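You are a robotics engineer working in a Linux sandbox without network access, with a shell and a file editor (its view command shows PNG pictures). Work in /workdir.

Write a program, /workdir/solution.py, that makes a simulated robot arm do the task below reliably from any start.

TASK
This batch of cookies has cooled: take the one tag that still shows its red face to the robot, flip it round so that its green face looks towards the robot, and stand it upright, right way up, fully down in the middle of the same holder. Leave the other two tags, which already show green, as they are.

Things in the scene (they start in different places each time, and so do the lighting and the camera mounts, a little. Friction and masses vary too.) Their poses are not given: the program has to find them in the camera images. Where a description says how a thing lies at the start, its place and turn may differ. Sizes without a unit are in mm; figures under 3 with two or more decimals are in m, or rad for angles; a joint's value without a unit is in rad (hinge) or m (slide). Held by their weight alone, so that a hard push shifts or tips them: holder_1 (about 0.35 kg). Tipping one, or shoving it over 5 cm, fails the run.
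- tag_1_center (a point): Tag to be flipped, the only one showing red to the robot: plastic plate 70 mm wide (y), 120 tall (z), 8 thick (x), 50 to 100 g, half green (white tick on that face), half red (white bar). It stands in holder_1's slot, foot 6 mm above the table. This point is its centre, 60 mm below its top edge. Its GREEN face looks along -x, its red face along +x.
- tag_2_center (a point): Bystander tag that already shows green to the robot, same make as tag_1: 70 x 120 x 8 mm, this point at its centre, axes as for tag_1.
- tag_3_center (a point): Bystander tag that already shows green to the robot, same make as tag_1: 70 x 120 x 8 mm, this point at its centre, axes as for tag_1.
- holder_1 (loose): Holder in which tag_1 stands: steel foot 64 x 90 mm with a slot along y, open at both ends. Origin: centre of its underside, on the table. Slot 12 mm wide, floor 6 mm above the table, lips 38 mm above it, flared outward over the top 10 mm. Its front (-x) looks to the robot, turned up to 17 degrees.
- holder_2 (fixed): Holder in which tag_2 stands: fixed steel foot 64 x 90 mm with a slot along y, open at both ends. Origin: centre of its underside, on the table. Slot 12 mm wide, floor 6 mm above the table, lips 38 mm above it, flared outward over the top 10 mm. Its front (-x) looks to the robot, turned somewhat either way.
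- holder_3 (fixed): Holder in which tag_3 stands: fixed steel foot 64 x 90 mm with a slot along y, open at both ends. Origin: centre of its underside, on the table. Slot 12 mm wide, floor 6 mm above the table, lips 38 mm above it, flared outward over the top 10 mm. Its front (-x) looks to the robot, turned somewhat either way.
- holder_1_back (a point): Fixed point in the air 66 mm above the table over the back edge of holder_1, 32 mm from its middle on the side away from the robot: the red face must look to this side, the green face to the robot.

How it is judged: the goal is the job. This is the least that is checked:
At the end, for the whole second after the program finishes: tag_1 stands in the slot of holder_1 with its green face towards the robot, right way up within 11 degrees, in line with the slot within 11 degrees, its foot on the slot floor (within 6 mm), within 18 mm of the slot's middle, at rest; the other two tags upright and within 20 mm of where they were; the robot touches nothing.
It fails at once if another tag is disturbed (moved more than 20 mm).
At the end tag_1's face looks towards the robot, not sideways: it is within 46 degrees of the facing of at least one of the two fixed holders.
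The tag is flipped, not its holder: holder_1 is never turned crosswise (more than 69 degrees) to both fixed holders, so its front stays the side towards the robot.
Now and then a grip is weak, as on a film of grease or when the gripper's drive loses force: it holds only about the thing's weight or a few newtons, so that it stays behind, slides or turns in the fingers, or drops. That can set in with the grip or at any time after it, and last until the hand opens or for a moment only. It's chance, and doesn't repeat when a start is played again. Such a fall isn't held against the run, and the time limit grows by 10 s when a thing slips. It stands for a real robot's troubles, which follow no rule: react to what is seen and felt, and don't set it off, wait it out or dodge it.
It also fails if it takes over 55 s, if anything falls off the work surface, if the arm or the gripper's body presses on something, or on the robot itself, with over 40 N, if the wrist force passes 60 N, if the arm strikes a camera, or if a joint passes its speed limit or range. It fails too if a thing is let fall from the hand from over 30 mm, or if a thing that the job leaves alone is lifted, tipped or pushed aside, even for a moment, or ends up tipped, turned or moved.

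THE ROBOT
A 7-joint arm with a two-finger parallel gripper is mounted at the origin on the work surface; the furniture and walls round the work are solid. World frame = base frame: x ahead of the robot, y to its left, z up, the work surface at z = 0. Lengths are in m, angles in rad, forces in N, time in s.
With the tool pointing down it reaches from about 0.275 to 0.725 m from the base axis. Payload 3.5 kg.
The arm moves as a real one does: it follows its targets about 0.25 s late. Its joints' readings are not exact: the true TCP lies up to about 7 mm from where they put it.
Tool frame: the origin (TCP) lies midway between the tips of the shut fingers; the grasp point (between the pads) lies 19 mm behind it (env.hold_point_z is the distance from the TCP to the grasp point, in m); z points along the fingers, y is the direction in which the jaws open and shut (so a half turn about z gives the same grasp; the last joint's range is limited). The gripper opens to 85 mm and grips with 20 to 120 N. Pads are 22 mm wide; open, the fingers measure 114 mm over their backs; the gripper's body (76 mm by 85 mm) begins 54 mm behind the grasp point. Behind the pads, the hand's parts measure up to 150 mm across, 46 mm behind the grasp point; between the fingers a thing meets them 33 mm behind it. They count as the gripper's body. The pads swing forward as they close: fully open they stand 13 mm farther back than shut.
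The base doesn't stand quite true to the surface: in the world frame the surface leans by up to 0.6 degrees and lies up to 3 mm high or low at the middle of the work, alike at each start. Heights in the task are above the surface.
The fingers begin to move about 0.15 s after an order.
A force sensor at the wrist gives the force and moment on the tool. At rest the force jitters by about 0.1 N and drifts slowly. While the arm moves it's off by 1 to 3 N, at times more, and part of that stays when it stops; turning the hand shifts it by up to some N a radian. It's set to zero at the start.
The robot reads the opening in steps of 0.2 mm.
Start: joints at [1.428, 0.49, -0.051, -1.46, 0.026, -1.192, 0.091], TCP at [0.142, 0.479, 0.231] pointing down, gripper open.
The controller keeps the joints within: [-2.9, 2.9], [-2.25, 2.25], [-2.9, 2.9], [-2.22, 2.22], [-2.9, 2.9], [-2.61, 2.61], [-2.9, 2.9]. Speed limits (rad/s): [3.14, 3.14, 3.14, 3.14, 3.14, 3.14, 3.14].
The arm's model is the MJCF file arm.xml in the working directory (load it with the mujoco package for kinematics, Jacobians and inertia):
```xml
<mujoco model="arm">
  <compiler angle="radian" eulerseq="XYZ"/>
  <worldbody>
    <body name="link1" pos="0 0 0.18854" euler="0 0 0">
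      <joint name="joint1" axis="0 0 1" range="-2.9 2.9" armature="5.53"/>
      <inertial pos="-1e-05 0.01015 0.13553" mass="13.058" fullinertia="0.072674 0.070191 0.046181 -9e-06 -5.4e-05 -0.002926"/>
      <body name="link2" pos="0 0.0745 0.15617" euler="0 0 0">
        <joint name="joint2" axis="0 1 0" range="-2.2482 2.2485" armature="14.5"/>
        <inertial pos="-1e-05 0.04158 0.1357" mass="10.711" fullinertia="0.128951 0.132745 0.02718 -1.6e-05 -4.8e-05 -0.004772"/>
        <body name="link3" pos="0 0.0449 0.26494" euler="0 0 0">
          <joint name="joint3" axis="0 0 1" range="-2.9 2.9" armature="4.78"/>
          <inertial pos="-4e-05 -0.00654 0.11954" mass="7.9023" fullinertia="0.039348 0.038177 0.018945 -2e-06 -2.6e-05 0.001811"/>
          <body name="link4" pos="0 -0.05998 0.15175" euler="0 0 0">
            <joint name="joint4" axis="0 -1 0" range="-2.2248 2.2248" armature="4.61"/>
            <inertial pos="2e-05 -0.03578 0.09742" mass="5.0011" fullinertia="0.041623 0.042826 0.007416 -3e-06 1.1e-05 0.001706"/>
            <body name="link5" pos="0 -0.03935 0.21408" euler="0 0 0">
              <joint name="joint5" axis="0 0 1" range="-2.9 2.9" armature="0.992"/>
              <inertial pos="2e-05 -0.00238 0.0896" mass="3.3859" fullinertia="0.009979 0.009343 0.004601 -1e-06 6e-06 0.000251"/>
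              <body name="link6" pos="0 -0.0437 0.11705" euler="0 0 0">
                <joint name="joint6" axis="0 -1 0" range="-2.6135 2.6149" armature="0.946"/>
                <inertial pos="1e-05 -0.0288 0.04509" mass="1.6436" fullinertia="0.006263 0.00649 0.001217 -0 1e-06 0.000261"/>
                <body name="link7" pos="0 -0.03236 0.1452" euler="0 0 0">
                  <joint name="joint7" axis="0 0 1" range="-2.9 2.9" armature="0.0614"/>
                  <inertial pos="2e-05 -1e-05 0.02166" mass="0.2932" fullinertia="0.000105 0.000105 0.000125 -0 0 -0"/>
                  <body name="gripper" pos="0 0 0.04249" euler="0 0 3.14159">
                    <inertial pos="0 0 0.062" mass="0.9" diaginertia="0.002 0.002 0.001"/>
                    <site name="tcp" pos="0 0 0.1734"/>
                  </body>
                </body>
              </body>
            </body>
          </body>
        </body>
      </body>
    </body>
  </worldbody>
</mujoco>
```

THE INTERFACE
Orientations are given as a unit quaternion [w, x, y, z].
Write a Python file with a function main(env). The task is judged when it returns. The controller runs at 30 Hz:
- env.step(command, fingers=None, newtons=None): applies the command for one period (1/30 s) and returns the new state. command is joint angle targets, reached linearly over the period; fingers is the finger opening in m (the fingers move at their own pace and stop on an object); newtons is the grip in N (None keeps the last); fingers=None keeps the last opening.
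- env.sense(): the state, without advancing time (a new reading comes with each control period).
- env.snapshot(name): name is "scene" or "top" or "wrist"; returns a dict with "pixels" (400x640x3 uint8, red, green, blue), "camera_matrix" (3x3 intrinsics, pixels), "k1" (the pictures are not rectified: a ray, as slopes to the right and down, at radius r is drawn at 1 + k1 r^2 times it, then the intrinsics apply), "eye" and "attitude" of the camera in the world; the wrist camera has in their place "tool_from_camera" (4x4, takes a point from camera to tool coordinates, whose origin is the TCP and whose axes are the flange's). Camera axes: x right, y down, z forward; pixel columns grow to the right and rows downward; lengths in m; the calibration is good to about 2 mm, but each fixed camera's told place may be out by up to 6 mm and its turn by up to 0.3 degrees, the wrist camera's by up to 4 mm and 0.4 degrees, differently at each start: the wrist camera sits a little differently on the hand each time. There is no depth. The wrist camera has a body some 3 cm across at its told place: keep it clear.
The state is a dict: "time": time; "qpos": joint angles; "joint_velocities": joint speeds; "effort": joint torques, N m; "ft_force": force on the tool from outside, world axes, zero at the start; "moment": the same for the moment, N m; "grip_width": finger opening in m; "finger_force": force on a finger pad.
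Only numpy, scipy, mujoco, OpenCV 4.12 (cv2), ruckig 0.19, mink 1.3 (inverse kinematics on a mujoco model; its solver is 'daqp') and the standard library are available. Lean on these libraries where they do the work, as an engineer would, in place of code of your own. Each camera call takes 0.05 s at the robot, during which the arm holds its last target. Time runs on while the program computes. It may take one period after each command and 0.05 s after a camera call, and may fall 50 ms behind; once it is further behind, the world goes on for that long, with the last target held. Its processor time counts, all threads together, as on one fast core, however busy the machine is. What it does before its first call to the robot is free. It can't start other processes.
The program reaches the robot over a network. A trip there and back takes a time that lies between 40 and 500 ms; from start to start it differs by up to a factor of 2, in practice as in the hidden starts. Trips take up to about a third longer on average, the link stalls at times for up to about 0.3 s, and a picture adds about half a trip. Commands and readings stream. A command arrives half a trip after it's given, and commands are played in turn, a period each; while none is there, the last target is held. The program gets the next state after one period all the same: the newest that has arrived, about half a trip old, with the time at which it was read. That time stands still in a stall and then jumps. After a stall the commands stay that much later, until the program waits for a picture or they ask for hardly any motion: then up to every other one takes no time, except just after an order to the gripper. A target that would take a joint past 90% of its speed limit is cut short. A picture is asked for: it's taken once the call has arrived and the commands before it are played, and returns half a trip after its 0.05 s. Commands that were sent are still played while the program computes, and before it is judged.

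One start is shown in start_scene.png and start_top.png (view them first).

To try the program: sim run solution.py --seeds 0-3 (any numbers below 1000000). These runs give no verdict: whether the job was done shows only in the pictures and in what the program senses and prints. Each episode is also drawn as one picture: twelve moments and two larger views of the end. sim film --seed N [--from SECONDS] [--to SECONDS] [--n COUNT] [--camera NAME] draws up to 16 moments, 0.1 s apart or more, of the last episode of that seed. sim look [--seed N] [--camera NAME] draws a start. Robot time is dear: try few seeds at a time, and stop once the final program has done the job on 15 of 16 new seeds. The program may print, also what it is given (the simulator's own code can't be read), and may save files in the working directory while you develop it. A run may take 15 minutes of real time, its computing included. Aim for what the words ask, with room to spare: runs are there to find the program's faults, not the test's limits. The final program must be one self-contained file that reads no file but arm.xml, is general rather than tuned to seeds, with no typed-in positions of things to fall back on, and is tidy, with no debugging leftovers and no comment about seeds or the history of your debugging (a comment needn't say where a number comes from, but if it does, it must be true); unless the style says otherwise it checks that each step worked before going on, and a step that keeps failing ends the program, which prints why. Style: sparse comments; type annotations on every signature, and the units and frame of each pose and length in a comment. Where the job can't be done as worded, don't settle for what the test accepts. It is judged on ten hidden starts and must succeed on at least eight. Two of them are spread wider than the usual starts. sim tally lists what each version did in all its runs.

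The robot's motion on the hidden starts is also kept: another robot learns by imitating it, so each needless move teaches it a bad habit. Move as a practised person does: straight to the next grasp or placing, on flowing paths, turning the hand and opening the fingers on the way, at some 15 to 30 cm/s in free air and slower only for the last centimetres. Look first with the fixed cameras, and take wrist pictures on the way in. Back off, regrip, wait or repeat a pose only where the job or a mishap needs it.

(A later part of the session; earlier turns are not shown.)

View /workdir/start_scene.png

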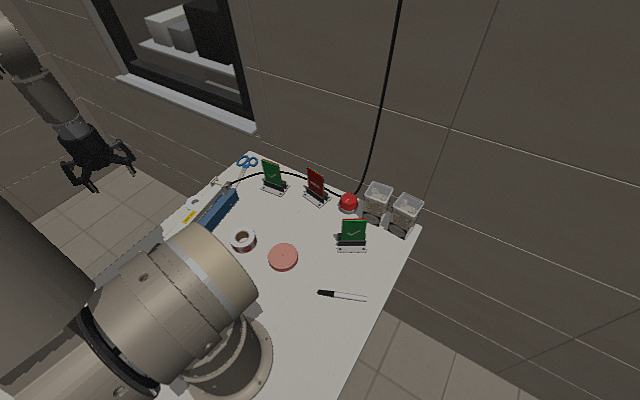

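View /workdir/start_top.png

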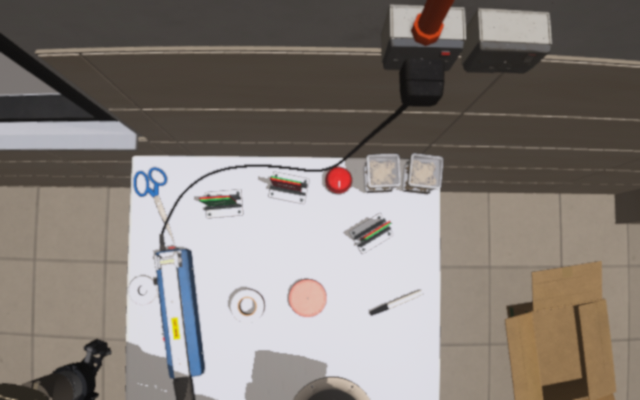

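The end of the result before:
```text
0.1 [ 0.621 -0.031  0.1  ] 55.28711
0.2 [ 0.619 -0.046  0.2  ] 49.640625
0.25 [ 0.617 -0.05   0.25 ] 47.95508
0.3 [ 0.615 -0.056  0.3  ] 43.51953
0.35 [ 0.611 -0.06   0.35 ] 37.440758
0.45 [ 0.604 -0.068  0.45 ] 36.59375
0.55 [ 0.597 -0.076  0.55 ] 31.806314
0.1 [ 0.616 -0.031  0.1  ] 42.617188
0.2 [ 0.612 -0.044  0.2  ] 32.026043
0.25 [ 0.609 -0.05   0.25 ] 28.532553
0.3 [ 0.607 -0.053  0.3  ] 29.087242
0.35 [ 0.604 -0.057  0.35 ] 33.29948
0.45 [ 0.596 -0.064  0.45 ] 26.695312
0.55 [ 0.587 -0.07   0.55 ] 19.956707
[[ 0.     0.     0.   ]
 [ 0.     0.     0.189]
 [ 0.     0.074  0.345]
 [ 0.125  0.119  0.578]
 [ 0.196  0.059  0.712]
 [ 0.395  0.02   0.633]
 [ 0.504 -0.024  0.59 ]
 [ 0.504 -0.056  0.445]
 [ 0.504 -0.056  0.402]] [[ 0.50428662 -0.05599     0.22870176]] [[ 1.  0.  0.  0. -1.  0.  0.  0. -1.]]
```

```bash
cd /workdir; cat > dev/base.py <<'E'
from __future__ import annotations
import cv2, mink, mujoco, numpy as np, ruckig
from scipy.spatial.transform import Rotation
DT=1/30
def pose(p,R):
    T=np.eye(4);T[:3,:3]=R;T[:3,3]=p;return T
def project(shot,cam,P):
    c=(P-cam[:3,3])@cam[:3,:3];p=c[...,:2]/c[...,2:];p=p*(1+shot['k1']*(p**2).sum(-1,keepdims=True))
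    K=shot['camera_matrix'];return p*np.diag(K)[:2]+K[:2,2]
def fixed(s): return pose(s['eye'],Rotation.from_quat(s['attitude'],scalar_first=True).as_matrix())
def sample(im,uv):
    uv=uv.astype('f4');return cv2.remap(im,uv[...,0],uv[...,1],cv2.INTER_LINEAR)
def find(top,scene):
    x,y=np.meshgrid(np.arange(.25,.70,.002),np.arange(-.45,.45,.002),indexing='ij')
    P=np.stack([x,y,np.full_like(x,.126)],-1)
    rgb=sample(top['pixels'].astype('f4'),project(top,fixed(top),P))
    rg=rgb[...,0]-rgb[...,1]
    red=np.clip(np.roll(rg,1,0),0,None);green=np.clip(-np.roll(rg,-1,0),0,None)
    pair=np.sqrt(red*green)
    best=[]
    for a in np.radians(np.arange(-45,46,3)):
        i,j=np.mgrid[-18:19,-18:19]*.002
        k=(np.clip(1-abs(i*np.cos(a)+j*np.sin(a))/.003,0,1)*(abs(-i*np.sin(a)+j*np.cos(a))<.035)).astype('f4');k/=k.sum()
        r=cv2.filter2D(pair,-1,k);ix=np.unravel_index(r.argmax(),r.shape);best.append((r[ix],a,P[ix]))
    return max(best,key=lambda b:b[0])
def down(h): return np.array([[np.cos(h),np.sin(h),0],[np.sin(h),-np.cos(h),0],[0,0,-1]])
class Arm:
    def __init__(s,env):
        s.env=env;s.m=mujoco.MjModel.from_xml_path('arm.xml');s.c=mink.Configuration(s.m)
        s.t=mink.FrameTask('tcp','site',1,1);s.p=mink.PostureTask(s.m,[0,0,.02,0,0,0,0]);s.p.set_target(np.zeros(7))
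        s.st=env.sense();s.c.update(s.st['qpos']);T=s.c.get_transform_frame_to_world('tcp','site').as_matrix()
        s.x=np.array([*T[:3,3],np.arctan2(T[1,0],T[0,0])]);s.log=[];s.q=s.st['qpos'].copy()
    def ik(s,x):
        s.t.set_target(mink.SE3.from_matrix(pose(x[:3],down(x[3]))))
        for _ in range(2): s.c.integrate_inplace(mink.solve_ik(s.c,[s.t,s.p],1,'daqp',1e-6),1)
        return s.c.q
    def step(s,q,**k):
        s.q=q;s.st=s.env.step(q,**k);s.log.append((q.copy(),s.st,s.x.copy()))
    def move(s,x,T,**k):
        x0=s.x.copy();n=int(T*30)
        for i in range(1,n+1):
            u=i/n;s.x=x0+(x-x0)*(10*u**3-15*u**4+6*u**5);s.step(s.ik(s.x),**k)
    def hold(s,T,**k):
        for i in range(int(T*30)): s.step(s.q,**k)
E
cat > dev/t.py <<'E'
import sys;sys.path.insert(0,'dev')
from base import *
import pickle,time
for k in range(8):
    d=pickle.load(open(f'dev/start{k}.pkl','rb'));t=time.process_time();print(find(d['top'],d['scene']),time.process_time()-t)
E
python dev/t.py
cat dev/base.py > dev/p2.py; cat >> dev/p2.py <<'E'
import pickle,os
def main(env):
    a=Arm(env);top=env.snapshot('top');sc=env.snapshot('scene')
    _,yaw,p=find(top,sc);print(yaw,p);shots=[]
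    def snap():
        b=env.sense();s=env.snapshot('wrist');shots.append((s,b,env.sense(),len(a.log)))
    a.move(np.array([p[0],p[1],.175,yaw+np.pi/2]),2.5,fingers=.05);snap();a.hold(.7);snap()
    a.move(np.array([p[0],p[1],.145,yaw+np.pi/2]),.6);a.hold(.5);snap()
    a.move(np.array([p[0],p[1],.085,yaw+np.pi/2]),.8);a.hold(.5);snap()
    a.hold(1.2,fingers=0,newtons=25);snap()
    a.move(np.array([p[0],p[1],.132,yaw+np.pi/2]),.7);a.hold(.5);snap()
    a.move(np.array([p[0],p[1],.132,yaw-np.pi/2]),2.2);a.hold(.5);snap()
    a.move(np.array([p[0],p[1],.086,yaw-np.pi/2]),1.5);a.hold(.5);snap()
    a.hold(.7,fingers=.05)
    a.move(np.array([p[0],p[1],.175,yaw-np.pi/2]),.9);a.hold(.5);snap()
    pickle.dump((top,sc,shots,a.log),open(f'/workdir/dev/run_{p[0]:.3f}_{p[1]:.3f}.pkl','wb'))
E
sim run dev/p2.py --seeds 0-2
```

```text
(np.float32(36.025635), np.float64(-0.2617993877991494), array([0.492, 0.24 , 0.126])) 0.25421607200000007
(np.float32(36.392704), np.float64(-0.20943951023931956), array([ 0.478, -0.186,  0.126])) 0.18684423499999991
(np.float32(38.714542), np.float64(0.2617993877991494), array([0.466, 0.108, 0.126])) 0.194111425
(np.float32(41.0591), np.float64(0.05235987755982989), array([0.468, 0.108, 0.126])) 0.19037991900000018
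(np.float32(52.29268), np.float64(-0.2617993877991494), array([ 0.412, -0.048,  0.126])) 0.19175428100000014
(np.float32(30.47237), np.float64(-0.10471975511965978), array([0.444, 0.182, 0.126])) 0.19260584200000008
(np.float32(46.51958), np.float64(-0.15707963267948966), array([0.428, 0.136, 0.126])) 0.1925644420000001
(np.float32(40.60018), np.float64(-0.15707963267948966), array([0.496, 0.178, 0.126])) 0.194018024
seed 0: ran (18.46 s, 0.17 s of it while the program computed)
  peaks (forces smoothed over 0.04 s; joint_speed as a share of its limit): {'wrist_N': 12.38, 'joint_speed': 0.82}
  printed:
    -0.2617993877991494 [0.492 0.24  0.126]
seed 1: ran (18.82 s, 0.17 s of it while the program computed)
  peaks (forces smoothed over 0.04 s; joint_speed as a share of its limit): {'wrist_N': 5.61, 'joint_speed': 0.82}
  printed:
    0.2617993877991494 [0.466 0.108 0.126]
seed 2: ran (18.26 s, 0.17 s of it while the program computed)
  peaks (forces smoothed over 0.04 s; joint_speed as a share of its limit): {'wrist_N': 1.8, 'joint_speed': 0.82}
  printed:
    -0.20943951023931956 [ 0.478 -0.186  0.126]
seed 0 drawn, picture: /workdir/pics/film_11_0.png
seed 1 drawn, picture: /workdir/pics/film_11_1.png
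seed 2 drawn, picture: /workdir/pics/film_11_2.png
3 run
```

```bash
cd /workdir; cat > dev/v2.py <<'E'
import pickle,cv2,numpy as np,glob
rows=[]
for f in sorted(glob.glob('dev/run_*.pkl')):
    top,sc,shots,log=pickle.load(open(f,'rb'))
    L=[(255*(s[0]['pixels'][:,200:500]/255)**.7).astype('u1') for s in shots]
    rows.append(np.hstack([L[i] for i in (1,2,4,5,6,8)]))
cv2.imwrite('dev/W.png',np.vstack(rows)[...,::-1])
E
python dev/v2.py
```

View /workdir/dev/W.png

View /workdir/pics/film_11_0.png

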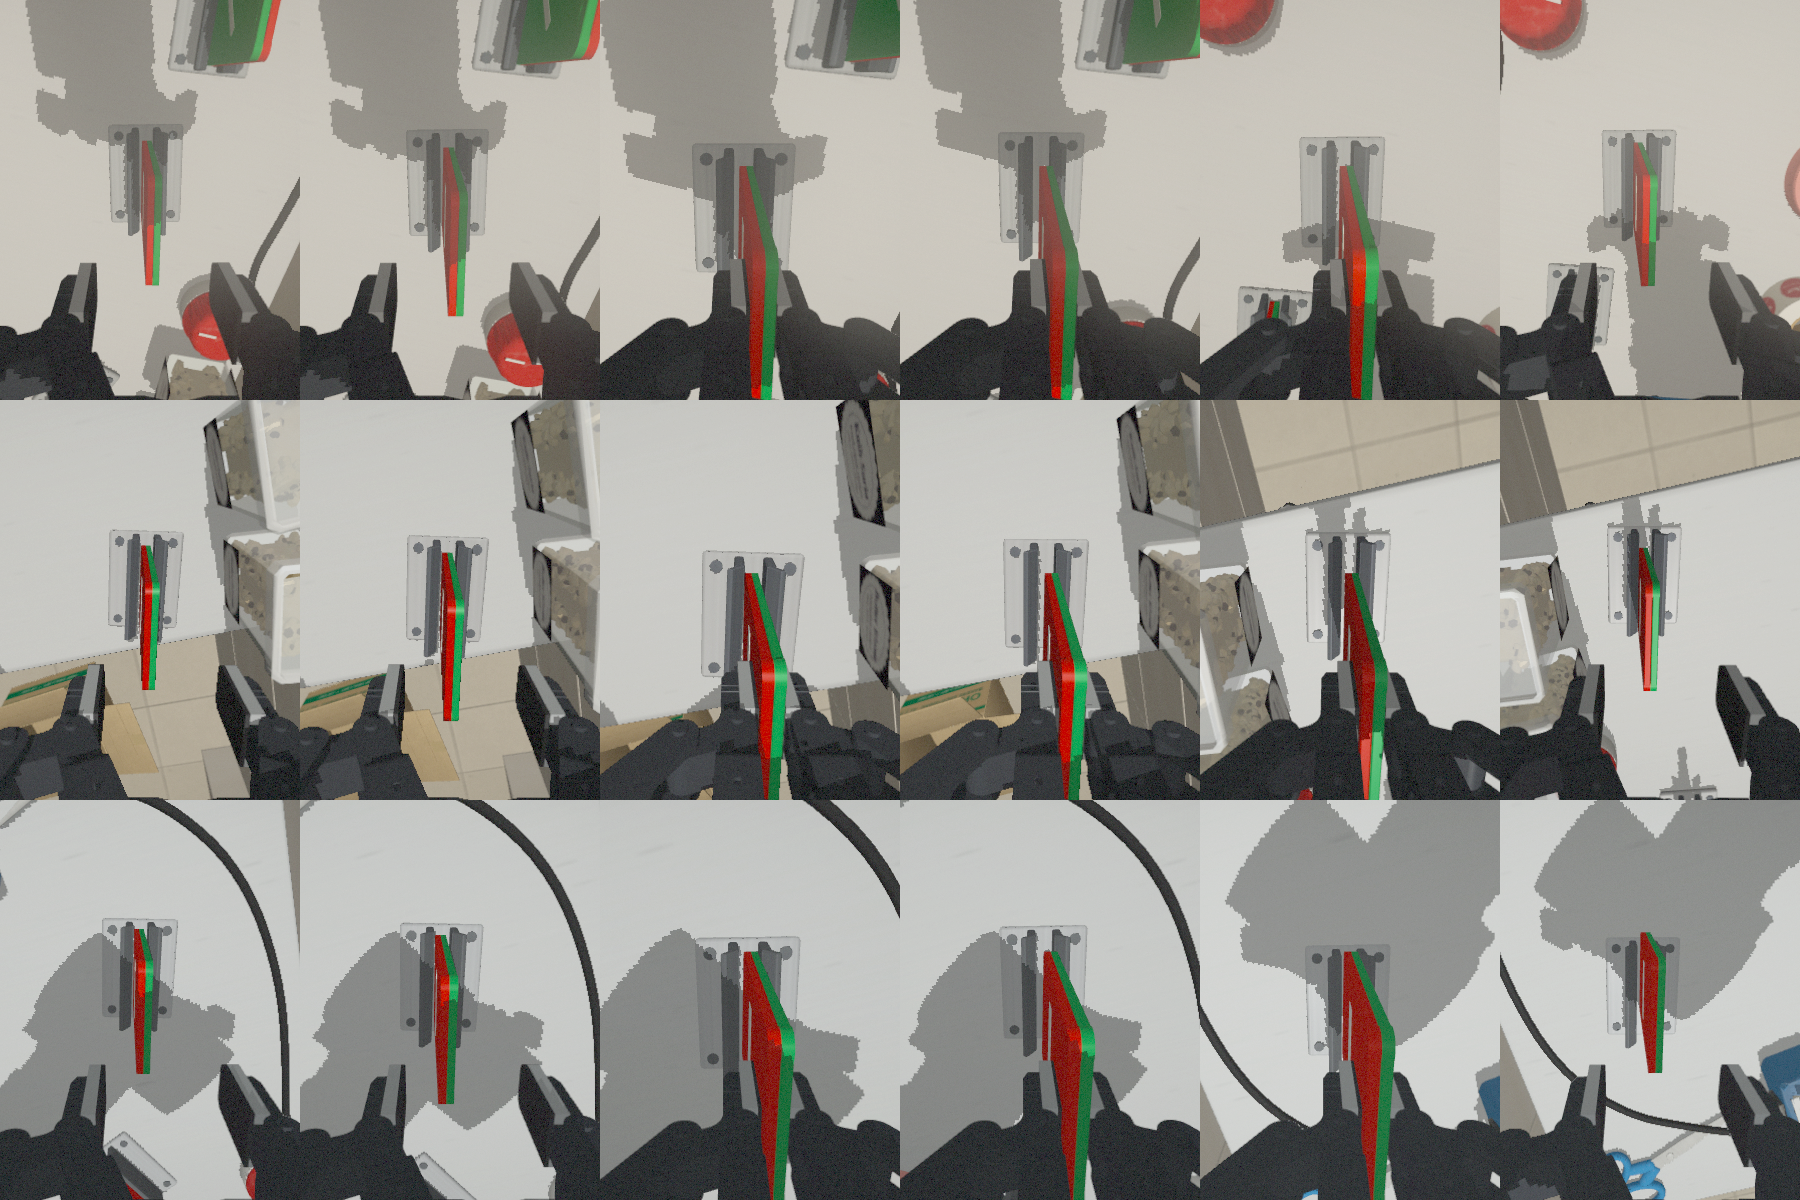

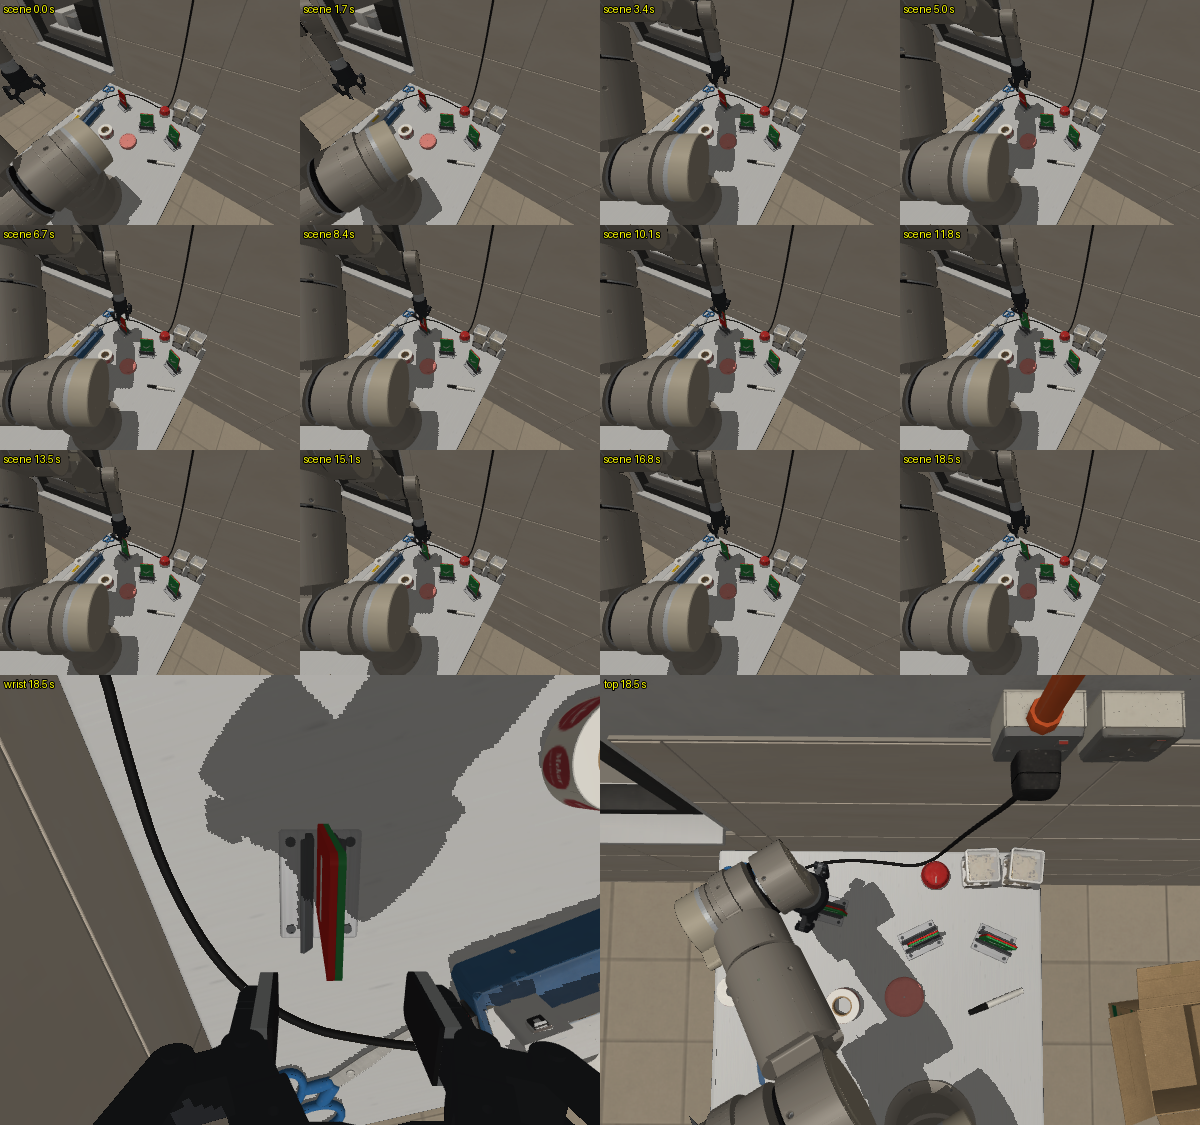

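```bash
cd /workdir; cat > dev/v3.py <<'E'
import sys;sys.path.insert(0,'dev')
import pickle,cv2,numpy as np,glob,mujoco
np.set_printoptions(precision=2,suppress=True,linewidth=200)
m=mujoco.MjModel.from_xml_path('arm.xml');D=mujoco.MjData(m)
def fk(q):
    D.qpos[:]=q;mujoco.mj_kinematics(m,D);R=D.site_xmat.reshape(3,3);return np.array([*D.site_xpos[0]*1000,np.degrees(np.arctan2(R[1,0],R[0,0])),np.degrees(R[0,2]),np.degrees(R[1,2])])
fs=sorted(glob.glob('dev/run_*.pkl'))
top,sc,shots,log=pickle.load(open(fs[2],'rb'))
for i,(q,s,x) in enumerate(log):
    if i%3==0 and i>55: print(i,round(s['time'],2),fk(q)[2:4],fk(s['qpos'])-fk(q),s['ft_force'],s['moment']*10,round(s['grip_width']*1000,1),round(s['finger_force'],1))
for f in fs:
  top,sc,shots,log=pickle.load(open(f,'rb'))
  for s,b,a,n in shots: print(n,round(b['time'],3),round(a['time'],3),fk(b['qpos'])-fk(log[n-1][0]),fk(a['qpos'])-fk(log[n-1][0]),a['ft_force'],a['grip_width'],s.keys() if n<80 else '')
L=[]
for f in fs:
  top,sc,shots,log=pickle.load(open(f,'rb'))
  L.append(cv2.resize((255*(shots[1][0]['pixels'][105:365,260:460]/255)**.7).astype('u1'),None,fx=3.4,fy=3.4,interpolation=cv2.INTER_NEAREST))
cv2.imwrite('dev/W.png',np.hstack(L)[...,::-1])
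E
python dev/v3.py
```

View /workdir/dev/W.png

```text
57 2.44 [179.04  74.88] [-63.6   43.56   9.73  -0.4    0.07   0.05] [ 0.1   0.97 -0.8 ] [-0.14 -0.4   0.12] 50.0 0.0
60 2.55 [177.42  74.93] [-52.53  35.6    7.96  -0.37   0.04   0.03] [ 0.   -0.09 -0.01] [-0.18 -0.42 -0.03] 50.0 0.0
63 2.64 [176.26  74.96] [-43.94  29.5    6.51  -0.35   0.03   0.02] [ 0.22 -0.11 -0.23] [-0.3 -0.3  0.2] 50.0 0.0
66 2.74 [175.52  74.99] [-33.58  22.07   4.85  -0.32   0.02   0.  ] [ 0.61  0.75 -1.1 ] [-0.28 -0.32  0.1 ] 50.0 0.0
69 2.84 [175.13  75.  ] [-23.71  15.11   3.33  -0.28   0.01  -0.  ] [ 0.25 -0.42  0.14] [-0.31 -0.26  0.08] 50.0 0.0
72 2.95 [175.01  75.  ] [-14.37   9.24   1.99  -0.18   0.     0.  ] [0.61 0.09 0.41] [-0.2 -0.3 -0.1] 50.0 0.0
75 3.26 [175.  75.] [-2.17  1.55  0.26  0.01 -0.    0.  ] [0.16 0.2  0.25] [-0.2  -0.12 -0.02] 50.0 0.0
78 3.36 [175.  75.] [-1.19  0.94  0.21  0.03  0.    0.01] [-0.25 -0.09  0.03] [-0.1  -0.01  0.07] 50.0 0.0
81 3.46 [175.  75.] [-0.67  0.61  0.16  0.03  0.01  0.01] [-0.3   0.26  0.36] [-0.22  0.15 -0.08] 50.0 0.0
84 3.55 [175.  75.] [-0.42  0.43  0.13  0.03  0.    0.01] [-0.12  0.02  0.23] [-0.03  0.05 -0.12] 50.0 0.0
87 3.65 [175.  75.] [-0.28  0.27  0.07  0.02 -0.    0.01] [-0.36  0.25  0.14] [-0.05  0.07  0.01] 50.0 0.0
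90 3.75 [175.  75.] [-0.1   0.08  0.04  0.02  0.01 -0.01] [-0.17  0.19 -0.17] [-0.27  0.06  0.02] 50.0 0.0
93 3.86 [175.  75.] [ 0.03  0.02  0.07  0.02  0.02 -0.01] [-0.31  0.09  0.24] [-0.14 -0.21  0.11] 50.0 0.0
96 4.14 [174.95  75.  ] [ 0.05 -0.09  0.07  0.01  0.01 -0.02] [-0.53  0.01 -0.01] [-0.16 -0.06 -0.06] 50.0 0.0
99 4.25 [172.71  75.  ] [ 0.07 -0.08  2.35  0.01  0.01 -0.01] [-0.26  0.3   0.13] [ 0.05 -0.02 -0.04] 50.0 0.0
102 4.34 [166.05  75.  ] [ 0.06 -0.07  8.97  0.01  0.01 -0.01] [-0.28  0.17  0.15] [-0.07 -0.17  0.16] 50.0 0.0
105 4.44 [156.9  75. ] [ 0.03 -0.12 17.83  0.01 -0.01 -0.03] [-0.36 -0.01  0.34] [-0.2   0.29 -0.04] 50.0 0.0
108 4.55 [149.05  75.  ] [ 1.48  0.72 23.41  0.01  0.18  0.08] [0.51 0.75 0.69] [ 0.04 -0.19 -0.  ] 50.0 0.0
111 4.65 [145.35  75.  ] [ 0.83  0.38 20.62  0.01  0.09  0.03] [0.28 0.12 0.1 ] [-0.18  0.01  0.17] 50.0 0.0
114 4.74 [145.  75.] [ 0.14 -0.01 13.72  0.01 -0.01 -0.02] [-0.06 -0.37  0.32] [-0.12  0.06 -0.02] 50.0 0.0
117 4.84 [145.  75.] [-0.18 -0.23  7.15  0.02 -0.07 -0.06] [-0.11  0.08 -0.04] [-0.06 -0.    0.17] 50.0 0.0
120 4.94 [145.  75.] [-0.2  -0.26  3.36  0.01 -0.06 -0.06] [0.26 0.23 0.27] [-0.11  0.01 -0.14] 50.0 0.0
123 5.04 [145.  75.] [ 0.07 -0.05  1.83  0.02 -0.01 -0.02] [-0.33 -0.3   0.  ] [-0.13 -0.15 -0.13] 50.0 0.0
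126 5.14 [145.  75.] [ 0.23  0.06  1.11  0.01  0.03 -0.  ] [-0.4  -0.01 -0.19] [-0.11 -0.1   0.21] 50.0 0.0
129 5.44 [144.96  75.  ] [ 0.15 -0.05  0.29  0.02  0.02 -0.01] [-0.44  0.16  0.49] [-0.15 -0.09 -0.05] 50.0 0.0
132 5.53 [142.87  75.  ] [ 0.11 -0.02  2.29  0.01  0.02 -0.01] [-0.1  -0.07  0.  ] [-0.08  0.02  0.06] 50.0 0.0
135 5.63 [135.87  75.  ] [ 0.15 -0.02  9.25  0.02  0.02 -0.01] [-0.27  0.03  0.38] [-0.19  0.13  0.01] 50.0 0.0
138 5.74 [124.2  75. ] [ 0.32  0.06 20.28  0.01  0.05  0.01] [ 0.24 -0.08  0.86] [-0.22 -0.05  0.14] 50.0 0.0
141 5.84 [110.33  75.  ] [ 0.54  0.22 31.2   0.02  0.09  0.03] [ 0.4  -0.27  0.5 ] [ 0.03 -0.   -0.24] 50.0 0.0
144 5.94 [97.59 75.  ] [ 0.52  0.23 37.04  0.02  0.08  0.03] [0.55 0.14 0.89] [-0.04  0.   -0.06] 50.0 0.0
147 6.03 [88.87 75.  ] [ 0.33  0.12 36.3   0.03  0.03 -0.  ] [0.16 0.14 0.69] [-0.07  0.09 -0.04] 50.0 0.0
150 6.14 [85.31 75.  ] [-0.03 -0.01 26.8   0.02 -0.04 -0.04] [-0.57  0.26  0.39] [-0.04 -0.02 -0.01] 50.0 0.0
153 6.23 [85. 75.] [-0.31 -0.16 16.81  0.03 -0.09 -0.07] [-0.76 -0.34  0.1 ] [-0.19 -0.1   0.15] 50.0 0.0
156 6.33 [85. 75.] [-0.45 -0.21  8.59  0.03 -0.11 -0.07] [-0.52 -0.25  0.23] [-0.05 -0.04 -0.14] 50.0 0.0
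159 6.43 [85. 75.] [-0.37  0.02  4.13  0.02 -0.08 -0.03] [-0.48  0.   -0.13] [-0.05 -0.16  0.01] 50.0 0.0
162 6.54 [85. 75.] [ 0.04  0.26  2.17  0.01 -0.01  0.02] [-0.31 -0.05  0.25] [ 0.03 -0.02  0.02] 50.0 0.0
165 6.64 [85. 75.] [0.18 0.34 1.33 0.01 0.03 0.03] [ 0.04 -0.03  0.42] [-0.11 -0.14 -0.08] 50.0 0.0
168 6.93 [85. 75.] [0.05 0.23 0.24 0.01 0.01 0.02] [-0.11  0.26  0.43] [-0.08 -0.01 -0.1 ] 50.0 0.0
171 7.03 [85. 75.] [0.01 0.21 0.13 0.01 0.01 0.02] [-0.03 -0.12  0.2 ] [ 0.02 -0.04  0.07] 50.0 0.0
174 7.13 [85. 75.] [-0.    0.22  0.08  0.01  0.    0.02] [-0.36  0.2   0.13] [-0.13 -0.11 -0.07] 50.0 0.0
177 7.24 [85. 75.] [-0.02  0.21  0.01  0.01 -0.    0.02] [0.01 0.3  0.03] [-0.08 -0.15 -0.06] 38.1 0.0
180 7.33 [85. 75.] [-0.05  0.2  -0.01  0.01 -0.    0.01] [-0.26  0.33 -0.05] [-0.12  0.03  0.06] 24.2 0.0
183 7.43 [85. 75.] [-0.04  0.18 -0.01  0.01 -0.    0.01] [0.1  0.1  0.31] [-0.31 -0.15 -0.07] 9.2 1.4
186 7.53 [85. 75.] [-0.02  0.17 -0.04  0.01 -0.    0.02] [-0.15  0.8   3.49] [ 2.06  0.09 -0.05] 7.6 32.8
189 7.63 [85. 75.] [0.   0.18 0.02 0.02 0.   0.02] [0.14 0.24 0.32] [-0.24  0.08 -0.07] 7.6 32.3
192 7.73 [85. 75.] [-0.02  0.22 -0.    0.02  0.    0.02] [0.19 0.37 0.47] [-0.04 -0.2  -0.09] 7.6 32.3
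195 7.83 [85. 75.] [-0.03  0.18 -0.02  0.02 -0.    0.01] [-0.06  0.29  0.55] [-0.04 -0.2  -0.01] 7.6 32.3
198 7.93 [85. 75.] [-0.    0.18 -0.    0.02  0.    0.01] [0.29 0.37 0.26] [ 0.16 -0.06 -0.1 ] 7.6 32.4
201 8.03 [85. 75.] [-0.04  0.24  0.01  0.02 -0.    0.02] [-0.06  0.12  0.31] [-0.11 -0.26  0.05] 7.6 32.4
204 8.33 [85.05 75.  ] [ 0.    0.17 -0.04  0.02  0.    0.01] [0.24 0.03 0.22] [-0.07 -0.15  0.05] 7.6 32.4
207 8.44 [87.39 75.  ] [-0.02  0.21 -2.4   0.02  0.    0.02] [-0.09  0.49  0.38] [ 0.05 -0.3   0.11] 7.6 32.4
210 8.54 [94.86 75.  ] [-0.05  0.15 -9.89  0.02 -0.    0.01] [0.23 0.37 0.45] [-0.06 -0.2   0.02] 7.6 32.4
213 8.64 [106.4  75. ] [ -0.05  -0.02 -21.4    0.    -0.01  -0.  ] [ 0.23  0.07 -0.52] [ 0.1  -0.64 -0.04] 7.6 32.3
216 8.73 [118.6  75. ] [ -2.14  -1.28 -32.6    0.    -0.31  -0.18] [ 0.17  0.   -1.16] [-0.32  0.25  0.03] 7.6 32.2
219 8.84 [127.71  75.  ] [ -1.77  -1.1  -33.71   0.    -0.26  -0.16] [-0.46  0.13 -1.39] [-0.17 -0.15 -0.06] 7.6 32.3
222 8.94 [131.65  75.  ] [ -0.3   -0.22 -26.52  -0.    -0.06  -0.03] [-0.71 -0.38 -0.81] [ 0.01 -0.03 -0.  ] 7.6 32.3
225 9.03 [132.  75.] [  0.32   0.09 -17.    -0.     0.04   0.02] [-0.07 -0.57  0.98] [-0.14 -0.01 -0.11] 7.6 32.3
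228 9.13 [132.  75.] [ 0.56  0.23 -8.77 -0.    0.09  0.05] [ 0.14 -0.04  0.28] [-0.08 -0.08 -0.08] 7.6 32.3
231 9.23 [132.  75.] [ 0.4   0.13 -4.26 -0.    0.07  0.04] [-0.21  0.15 -0.38] [-0.28 -0.03 -0.05] 7.6 32.3
234 9.33 [132.  75.] [ 0.02 -0.1  -2.32 -0.    0.01  0.  ] [ 0.12  0.19 -0.55] [-0.07 -0.24  0.02] 7.6 32.3
237 9.44 [132.  75.] [-0.16 -0.19 -1.34 -0.01 -0.03 -0.02] [-0.22  0.21 -0.12] [-0.08 -0.13 -0.17] 7.6 32.3
240 9.73 [132.    74.99] [-0.07 -0.14 -0.26  0.   -0.01 -0.01] [-0.11  0.09 -0.72] [-0.21  0.08  0.02] 7.6 32.3
243 9.83 [132.    74.63] [-0.05 -0.14 -0.15  0.36 -0.01 -0.01] [-0.12 -0.17 -0.45] [-0.11 -0.29 -0.03] 7.6 32.3
246 9.93 [132.    73.18] [-0.03 -0.13 -0.07  1.81 -0.01 -0.  ] [-0.26  0.06 -0.74] [-0.35 -0.09  0.07] 7.6 32.3
249 10.04 [132.    70.08] [-0.05 -0.12 -0.05  4.75 -0.01 -0.01] [-0.25  0.09 -0.55] [-0.2  -0.11  0.02] 7.6 32.3
252 10.13 [132.    64.99] [ 0.   -0.09 -0.01  9.26 -0.   -0.  ] [ 0.34  0.06 -0.97] [-0.08 -0.1   0.05] 7.6 32.3
255 10.24 [132.    57.78] [ 0.02 -0.11  0.03 14.82  0.   -0.  ] [-0.33  0.38 -0.28] [-0.26 -0.13  0.05] 7.6 32.3
258 10.33 [132.    48.46] [ 0.03 -0.1   0.03 21.48  0.    0.  ] [ 0.68 -0.11 -1.  ] [-0.02 -0.23  0.02] 7.6 32.3
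261 10.44 [132.    37.22] [-0.03 -0.08 -0.01 27.74 -0.   -0.  ] [ 0.42  0.82 -0.49] [-0.17 -0.36  0.09] 7.6 32.3
264 10.53 [132.    24.33] [-0.01 -0.13 -0.01 34.65 -0.   -0.  ] [ 1.61 -0.55 -0.21] [-0.26 -0.38 -0.19] 7.6 32.3
267 10.63 [132.    10.18] [-0.01 -0.09  0.01 40.42 -0.   -0.  ] [ 2.62 -1.83 -0.38] [-0.4  -0.8  -0.19] 7.6 32.3
270 10.73 [132.   -4.8] [ 0.01 -0.13 -0.01 45.14 -0.   -0.  ] [ 2.92 -1.87 -0.6 ] [-0.6  -0.86 -0.22] 7.6 32.3
273 10.83 [132.   -20.11] [-0.03 -0.11 -0.   48.55 -0.   -0.  ] [ 2.56 -2.5  -1.16] [-0.67 -1.18 -0.32] 7.6 32.3
276 10.93 [132.   -35.26] [ 0.01 -0.06  0.01 50.46  0.    0.  ] [ 3.92 -3.86 -1.12] [-1.18 -1.4  -0.43] 7.6 32.3
279 11.04 [132.   -49.74] [-0.   -0.12 -0.01 49.54 -0.   -0.  ] [ 4.36 -4.6  -0.13] [-1.55 -1.3  -0.37] 7.6 32.3
282 11.13 [132.   -63.09] [ 0.01 -0.09  0.02 49.41 -0.    0.  ] [ 3.4  -5.75 -0.29] [-1.78 -1.31 -0.48] 7.6 32.3
285 11.23 [132.   -74.92] [ 0.02 -0.1   0.01 46.51  0.    0.  ] [ 3.04 -5.04 -0.31] [-2.24 -1.3  -0.44] 7.6 32.3
288 11.33 [132.  -84.9] [ 0.01 -0.08 -0.01 42.2  -0.    0.  ] [ 1.96 -7.46 -0.74] [-2.58 -1.14 -0.75] 7.6 32.3
291 11.44 [132.   -92.82] [ 0.03 -0.1   0.04 35.66  0.    0.  ] [ 2.09 -9.05 -2.07] [-2.75 -0.8  -0.79] 7.6 32.3
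294 11.53 [132.   -98.61] [-0.01 -0.14  0.02 30.4  -0.   -0.  ] [ 1.08 -9.13 -0.82] [-2.82 -0.62 -0.76] 7.6 32.3
297 11.63 [ 132.   -102.35] [-0.01 -0.06  0.02 23.66 -0.    0.  ] [ 0.38 -9.52  0.77] [-3.19 -0.33 -0.81] 7.6 32.3
300 11.74 [ 132.  -104.3] [-0.   -0.07  0.01 16.37 -0.   -0.  ] [  0.31 -10.38  -0.42] [-3.31  0.02 -0.76] 7.6 32.3
303 11.83 [ 132.   -104.95] [ 0.   -0.11 -0.02 10.98 -0.   -0.  ] [-1.09 -9.43 -0.66] [-3.11  0.03 -0.86] 7.6 32.3
306 11.94 [ 132. -105.] [ 0.   -0.11 -0.    6.   -0.   -0.  ] [-0.39 -8.97 -0.59] [-2.97  0.02 -0.85] 7.6 32.3
309 12.04 [ 132. -105.] [ 0.02 -0.1   0.    3.12  0.   -0.  ] [-1.39 -9.19 -0.67] [-3.02  0.3  -0.81] 7.6 32.3
312 12.13 [ 132. -105.] [ 0.   -0.08  0.01  1.63  0.    0.  ] [-1.37 -9.05 -0.8 ] [-3.14  0.39 -0.79] 7.6 32.3
315 12.24 [ 132. -105.] [ 0.01 -0.12 -0.01  0.72  0.   -0.  ] [-1.39 -8.77 -0.7 ] [-3.19  0.3  -0.8 ] 7.6 32.3
318 12.33 [ 132. -105.] [-0.02 -0.1  -0.01  0.35 -0.   -0.  ] [-1.34 -8.63 -0.21] [-3.02  0.48 -0.79] 7.6 32.3
321 12.64 [ 132. -105.] [ 0.   -0.06  0.01  0.02 -0.    0.  ] [-1.49 -8.85 -0.26] [-3.01  0.29 -0.81] 7.6 32.3
324 12.73 [ 131.72 -105.  ] [ 0.03 -0.13  0.3  -0.01  0.   -0.  ] [-1.76 -8.78 -0.53] [-3.11  0.41 -0.82] 7.6 32.3
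327 12.83 [ 130.65 -105.  ] [-0.01 -0.09  1.37 -0.01 -0.   -0.  ] [-1.49 -8.86 -0.35] [-3.15  0.46 -0.71] 7.6 32.3
330 12.93 [ 128.49 -105.  ] [-0.01 -0.11  3.52 -0.01 -0.   -0.  ] [-1.72 -8.65 -0.5 ] [-3.17  0.37 -0.74] 7.6 32.3
333 13.04 [ 125.16 -105.  ] [ 0.   -0.09  6.84 -0.01 -0.   -0.  ] [-1.54 -8.72 -0.26] [-3.09  0.37 -0.8 ] 7.6 32.3
336 13.13 [ 120.78 -105.  ] [ 0.74  0.38 11.23 -0.01  0.12  0.07] [-1.75 -8.88 -0.04] [-3.28  0.31 -0.68] 7.6 32.3
339 13.23 [ 115.6 -105. ] [ 1.72  0.97 15.19 -0.02  0.26  0.16] [-1.24 -8.72 -0.16] [-3.07  0.23 -0.72] 7.6 32.3
342 13.33 [ 109.96 -105.  ] [ 0.85  0.41 16.71 -0.02  0.13  0.08] [-1.65 -9.04 -0.33] [-3.38  0.56 -0.89] 7.6 32.3
345 13.43 [ 104.25 -105.  ] [ 0.35  0.16 17.67 -0.01  0.05  0.03] [-2.08 -8.57  0.21] [-3.07  0.46 -0.74] 7.6 32.3
348 13.53 [  98.87 -105.  ] [ 0.27  0.02 18.06 -0.02  0.03  0.01] [-1.62 -8.19 -0.68] [-3.12  0.42 -0.6 ] 7.6 32.3
351 13.64 [  94.19 -105.  ] [ 0.16  0.02 16.9  -0.01  0.01  0.01] [-1.8  -9.15 -0.72] [-3.1   0.33 -0.84] 7.6 32.3
354 13.73 [  90.5 -105. ] [ 0.76  0.04 16.66 -0.02  0.1   0.03] [-1.8  -9.95  1.4 ] [-4.46  0.41 -0.87] 7.6 32.4
357 13.84 [  87.94 -105.  ] [-0.1   0.15 12.42  0.01 -0.02  0.  ] [-1.69 -9.24 -0.  ] [-3.17  0.17 -0.86] 7.6 32.4
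360 13.93 [  86.53 -105.  ] [-0.25  0.06  9.41  0.01 -0.05 -0.01] [-1.98 -9.   -0.36] [-3.1   0.35 -0.76] 7.6 32.4
363 14.04 [  86.04 -105.  ] [-0.06  0.14  6.06  0.01 -0.02  0.  ] [-1.59 -8.49 -0.38] [-3.15  0.39 -0.67] 7.6 32.4
366 14.14 [  86. -105.] [-0.11  0.19  3.44  0.01 -0.02  0.01] [-1.44 -8.67 -0.73] [-3.18  0.44 -0.63] 7.6 32.4
369 14.23 [  86. -105.] [-0.06  0.12  1.89 -0.01 -0.01  0.01] [-1.65 -9.04 -0.28] [-3.23  0.47 -0.79] 7.6 32.4
372 14.33 [  86. -105.] [-0.03  0.19  0.99  0.   -0.01  0.01] [-1.52 -8.87 -0.22] [-3.15  0.58 -0.93] 7.6 32.4
375 14.44 [  86. -105.] [-0.01  0.22  0.48 -0.   -0.    0.02] [-1.44 -8.94 -0.39] [-3.21  0.33 -0.72] 7.6 32.4
378 14.53 [  86. -105.] [-0.    0.24  0.31 -0.    0.    0.02] [-1.24 -8.95 -0.05] [-3.22  0.41 -0.85] 7.6 32.4
381 14.84 [  86. -105.] [-0.02  0.18  0.05 -0.   -0.    0.01] [-1.62 -9.2  -0.35] [-3.2   0.34 -0.84] 7.6 32.4
384 14.93 [  86. -105.] [-0.06  0.2   0.02  0.   -0.    0.02] [-1.5  -9.06 -0.38] [-3.11  0.39 -0.82] 7.6 32.4
387 15.03 [  86. -105.] [-0.07  0.13 -0.03 -0.   -0.01  0.01] [-1.46 -9.16 -0.24] [-3.21  0.41 -0.83] 7.6 32.4
390 15.13 [  86. -105.] [-0.01  0.2   0.04 -0.    0.    0.02] [-1.5  -8.93  0.61] [-3.29  0.39 -0.77] 18.4 0.0
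393 15.23 [  86. -105.] [-0.04  0.18  0.01  0.   -0.    0.01] [-1.46 -9.43  0.41] [-3.2   0.55 -0.78] 33.4 0.0
396 15.34 [  86. -105.] [0.01 0.2  0.03 0.   0.   0.02] [-1.76 -9.04  0.41] [-3.17  0.41 -0.63] 49.1 0.0
399 15.44 [  86. -105.] [-0.03  0.2   0.01 -0.   -0.    0.02] [-1.73 -9.04  0.46] [-3.35  0.36 -0.85] 50.0 0.0
402 15.53 [  86.04 -105.  ] [-0.05  0.17 -0.04 -0.   -0.    0.01] [-1.61 -9.07  0.36] [-3.35  0.62 -0.87] 50.0 0.0
405 15.64 [  88.29 -105.  ] [-0.02  0.21 -2.28  0.01  0.    0.01] [-1.56 -9.16  0.41] [-3.25  0.32 -0.68] 50.0 0.0
408 15.74 [  96.1 -105. ] [ -0.02   0.21 -10.08   0.    -0.     0.02] [-1.5  -9.1   0.39] [-3.15  0.46 -0.79] 50.0 0.0
411 15.83 [ 109.82 -105.  ] [ -0.05   0.18 -23.82  -0.    -0.01   0.01] [-1.28 -8.73  0.45] [-3.15  0.26 -0.75] 50.0 0.0
414 15.93 [ 127.41 -105.  ] [ -2.1   -1.17 -40.4    0.01  -0.3   -0.18] [-1.61 -9.   -0.88] [-3.25  0.77 -0.98] 50.0 0.0
417 16.03 [ 145.6 -105. ] [ -2.04  -1.22 -50.87   0.01  -0.3   -0.19] [-1.03 -9.3  -0.14] [-3.26  0.28 -0.79] 50.0 0.0
420 16.13 [ 160.92 -105.  ] [ -0.62  -0.35 -52.8    0.01  -0.12  -0.08] [-1.14 -9.   -0.63] [-3.04  0.34 -0.74] 50.0 0.0
423 16.23 [ 170.8 -105. ] [  0.09   0.06 -46.89   0.01  -0.01  -0.02] [-1.39 -9.14 -0.54] [-3.19  0.41 -0.94] 50.0 0.0
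426 16.33 [ 174.68 -105.  ] [  0.36   0.13 -34.7   -0.     0.03   0.01] [-1.08 -9.1   0.43] [-3.37  0.34 -0.82] 50.0 0.0
429 16.4 [ 175. -105.] [  0.59   0.28 -25.1    0.     0.08   0.03] [-2.51 -9.67  0.92] [-3.28  0.46 -0.91] 50.0 0.0
432 16.53 [ 175. -105.] [  0.84   0.4  -10.37  -0.     0.15   0.07] [-1.85 -8.59  1.23] [-3.14  0.46 -0.76] 50.0 0.0
435 16.63 [ 175. -105.] [ 0.46  0.15 -5.18 -0.    0.08  0.03] [-1.47 -8.91  0.46] [-3.07  0.38 -0.66] 50.0 0.0
438 16.73 [ 175. -105.] [-0.05 -0.13 -2.96  0.   -0.01 -0.02] [-1.55 -8.5   0.44] [-3.16  0.43 -0.93] 50.0 0.0
441 16.83 [ 175. -105.] [-0.15 -0.25 -1.75 -0.01 -0.03 -0.04] [-1.53 -8.78  0.06] [-3.14  0.35 -0.62] 50.0 0.0
75 3.067 3.3 [-10.85  11.45   2.13  -1.24   0.09   0.03] [-2.42  2.31  0.65 -0.29  0.05  0.01] [ 1.    1.11 -0.03] 0.049951999999999996 dict_keys(['pixels', 'camera_matrix', 'k1', 'tool_from_camera'])
96 4.0 4.242 [-0.07  0.17 -0.04  0.01 -0.01  0.01] [-0.01  0.16 -0.02  0.01 -0.    0.01] [1.18 1.82 0.08] 0.049951999999999996 
129 5.342 5.575 [0.2  0.29 0.79 0.02 0.02 0.02] [0.08 0.29 0.21 0.02 0.01 0.02] [1.16 1.34 0.27] 0.049951999999999996 
168 6.875 7.108 [0.28 0.16 1.09 0.01 0.04 0.01] [ 0.21 -0.15  0.39 -0.01  0.03 -0.01] [1.37 1.65 0.34] 0.049951999999999996 
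204 8.308 8.542 [ 0.26 -0.07  0.1   0.01  0.04  0.  ] [ 0.2  -0.11  0.05  0.01  0.04 -0.  ] [1.33 1.55 1.46] 0.0076159999999999995 
240 9.742 9.967 [-0.2  -0.29 -1.06 -0.   -0.03 -0.02] [-0.13  0.   -0.33  0.01 -0.02 -0.  ] [ 1.02  1.33 -0.95] 0.0076159999999999995 
321 12.667 12.9 [-0.01  0.01 -0.03  0.24 -0.    0.  ] [-0.02  0.04 -0.03  0.04 -0.    0.  ] [-4.47  4.   -0.55] 0.0076159999999999995 
381 14.9 15.133 [0.08 0.14 0.24 0.02 0.01 0.01] [0.03 0.15 0.05 0.02 0.   0.01] [-4.48  3.78 -0.51] 0.0076159999999999995 
444 17.233 17.467 [-0.29 -0.38 -1.39 -0.03 -0.05 -0.03] [-0.17 -0.3  -0.35 -0.03 -0.02 -0.02] [-4.5   3.79 -0.06] 0.049951999999999996 
75 2.975 3.158 [-9.3  18.16  1.48 -0.32  0.03 -0.  ] [-2.99  5.5   0.46 -0.11  0.01  0.01] [ 0.51 -0.39  0.46] 0.049951999999999996 dict_keys(['pixels', 'camera_matrix', 'k1', 'tool_from_camera'])
96 3.858 4.042 [ 0.02  0.12 -0.01  0.02  0.   -0.01] [ 0.04  0.05  0.03  0.02 -0.   -0.01] [ 0.15 -0.07  0.36] 0.049951999999999996 
129 5.142 5.325 [ 0.22 -0.03  0.72  0.02  0.02 -0.01] [ 0.2   0.03  0.28  0.03  0.02 -0.01] [ 0.3  -0.07  0.31] 0.049951999999999996 
168 6.625 6.808 [ 0.29  0.04  0.93  0.01  0.04 -0.  ] [ 0.19  0.03  0.34 -0.    0.03  0.  ] [ 0.35 -0.33  0.25] 0.049951999999999996 
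204 8.008 8.183 [ 0.01 -0.08  0.08  0.    0.01 -0.01] [ 0.01 -0.08  0.05  0.    0.01 -0.01] [ 0.3  -0.17  0.39] 0.0076159999999999995 
240 9.383 9.567 [-0.32 -0.09 -0.91 -0.01 -0.04  0.  ] [-0.25 -0.08 -0.31 -0.01 -0.02  0.  ] [ 0.32  0.03 -0.79] 0.0076159999999999995 
321 12.267 12.45 [-0.15 -0.15  0.02  0.16 -0.01 -0.01] [-0.13 -0.14 -0.02  0.02 -0.01 -0.  ] [-1.74  0.77 -1.11] 0.0076159999999999995 
381 14.45 14.633 [ 0.12  0.03  0.21 -0.01  0.02  0.01] [ 0.08  0.02  0.05 -0.01  0.01  0.01] [-1.76  0.81 -0.58] 0.0076159999999999995 
444 16.733 16.917 [-0.47 -0.3  -1.1  -0.02 -0.06 -0.02] [-0.33 -0.3  -0.35 -0.02 -0.04 -0.02] [-1.76  0.57  0.13] 0.049951999999999996 
75 3.008 3.217 [-10.37   6.75   1.46  -0.13   0.01   0.  ] [-2.79  1.88  0.34 -0.01 -0.    0.  ] [ 0.02 -0.33  0.4 ] 0.049951999999999996 dict_keys(['pixels', 'camera_matrix', 'k1', 'tool_from_camera'])
96 3.917 4.108 [ 0.02 -0.05  0.03  0.01  0.01 -0.02] [ 0.07 -0.13  0.03  0.01  0.01 -0.02] [-0.29  0.34  0.16] 0.049951999999999996 
129 5.208 5.4 [0.2  0.07 0.81 0.02 0.03 0.  ] [ 0.13 -0.    0.29  0.02  0.02 -0.01] [-0.28  0.26 -0.02] 0.049951999999999996 
168 6.7 6.9 [0.19 0.28 0.97 0.01 0.03 0.03] [0.09 0.26 0.32 0.01 0.02 0.03] [-0.43 -0.    0.61] 0.049951999999999996 
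204 8.1 8.3 [ 0.    0.17 -0.01  0.02  0.    0.02] [-0.02  0.15  0.01  0.01 -0.    0.01] [0.33 0.37 0.15] 0.0076159999999999995 
240 9.45 9.708 [-0.2  -0.16 -1.3   0.   -0.03 -0.02] [-0.09 -0.18 -0.32 -0.01 -0.02 -0.01] [ 0.01  0.09 -0.77] 0.0076159999999999995 
321 12.4 12.6 [ 0.03 -0.11  0.    0.2   0.   -0.  ] [ 0.04 -0.06  0.05  0.03  0.01  0.  ] [-1.2  -8.89 -0.35] 0.0076159999999999995 
381 14.6 14.808 [-0.01  0.22  0.2   0.    0.    0.02] [ 0.    0.18  0.08 -0.    0.    0.02] [-1.29 -8.93 -0.28] 0.0076159999999999995 
444 16.9 17.108 [-0.17 -0.22 -1.23 -0.   -0.04 -0.04] [-0.06 -0.17 -0.36 -0.01 -0.02 -0.03] [-1.51 -8.88  0.55] 0.049951999999999996
```

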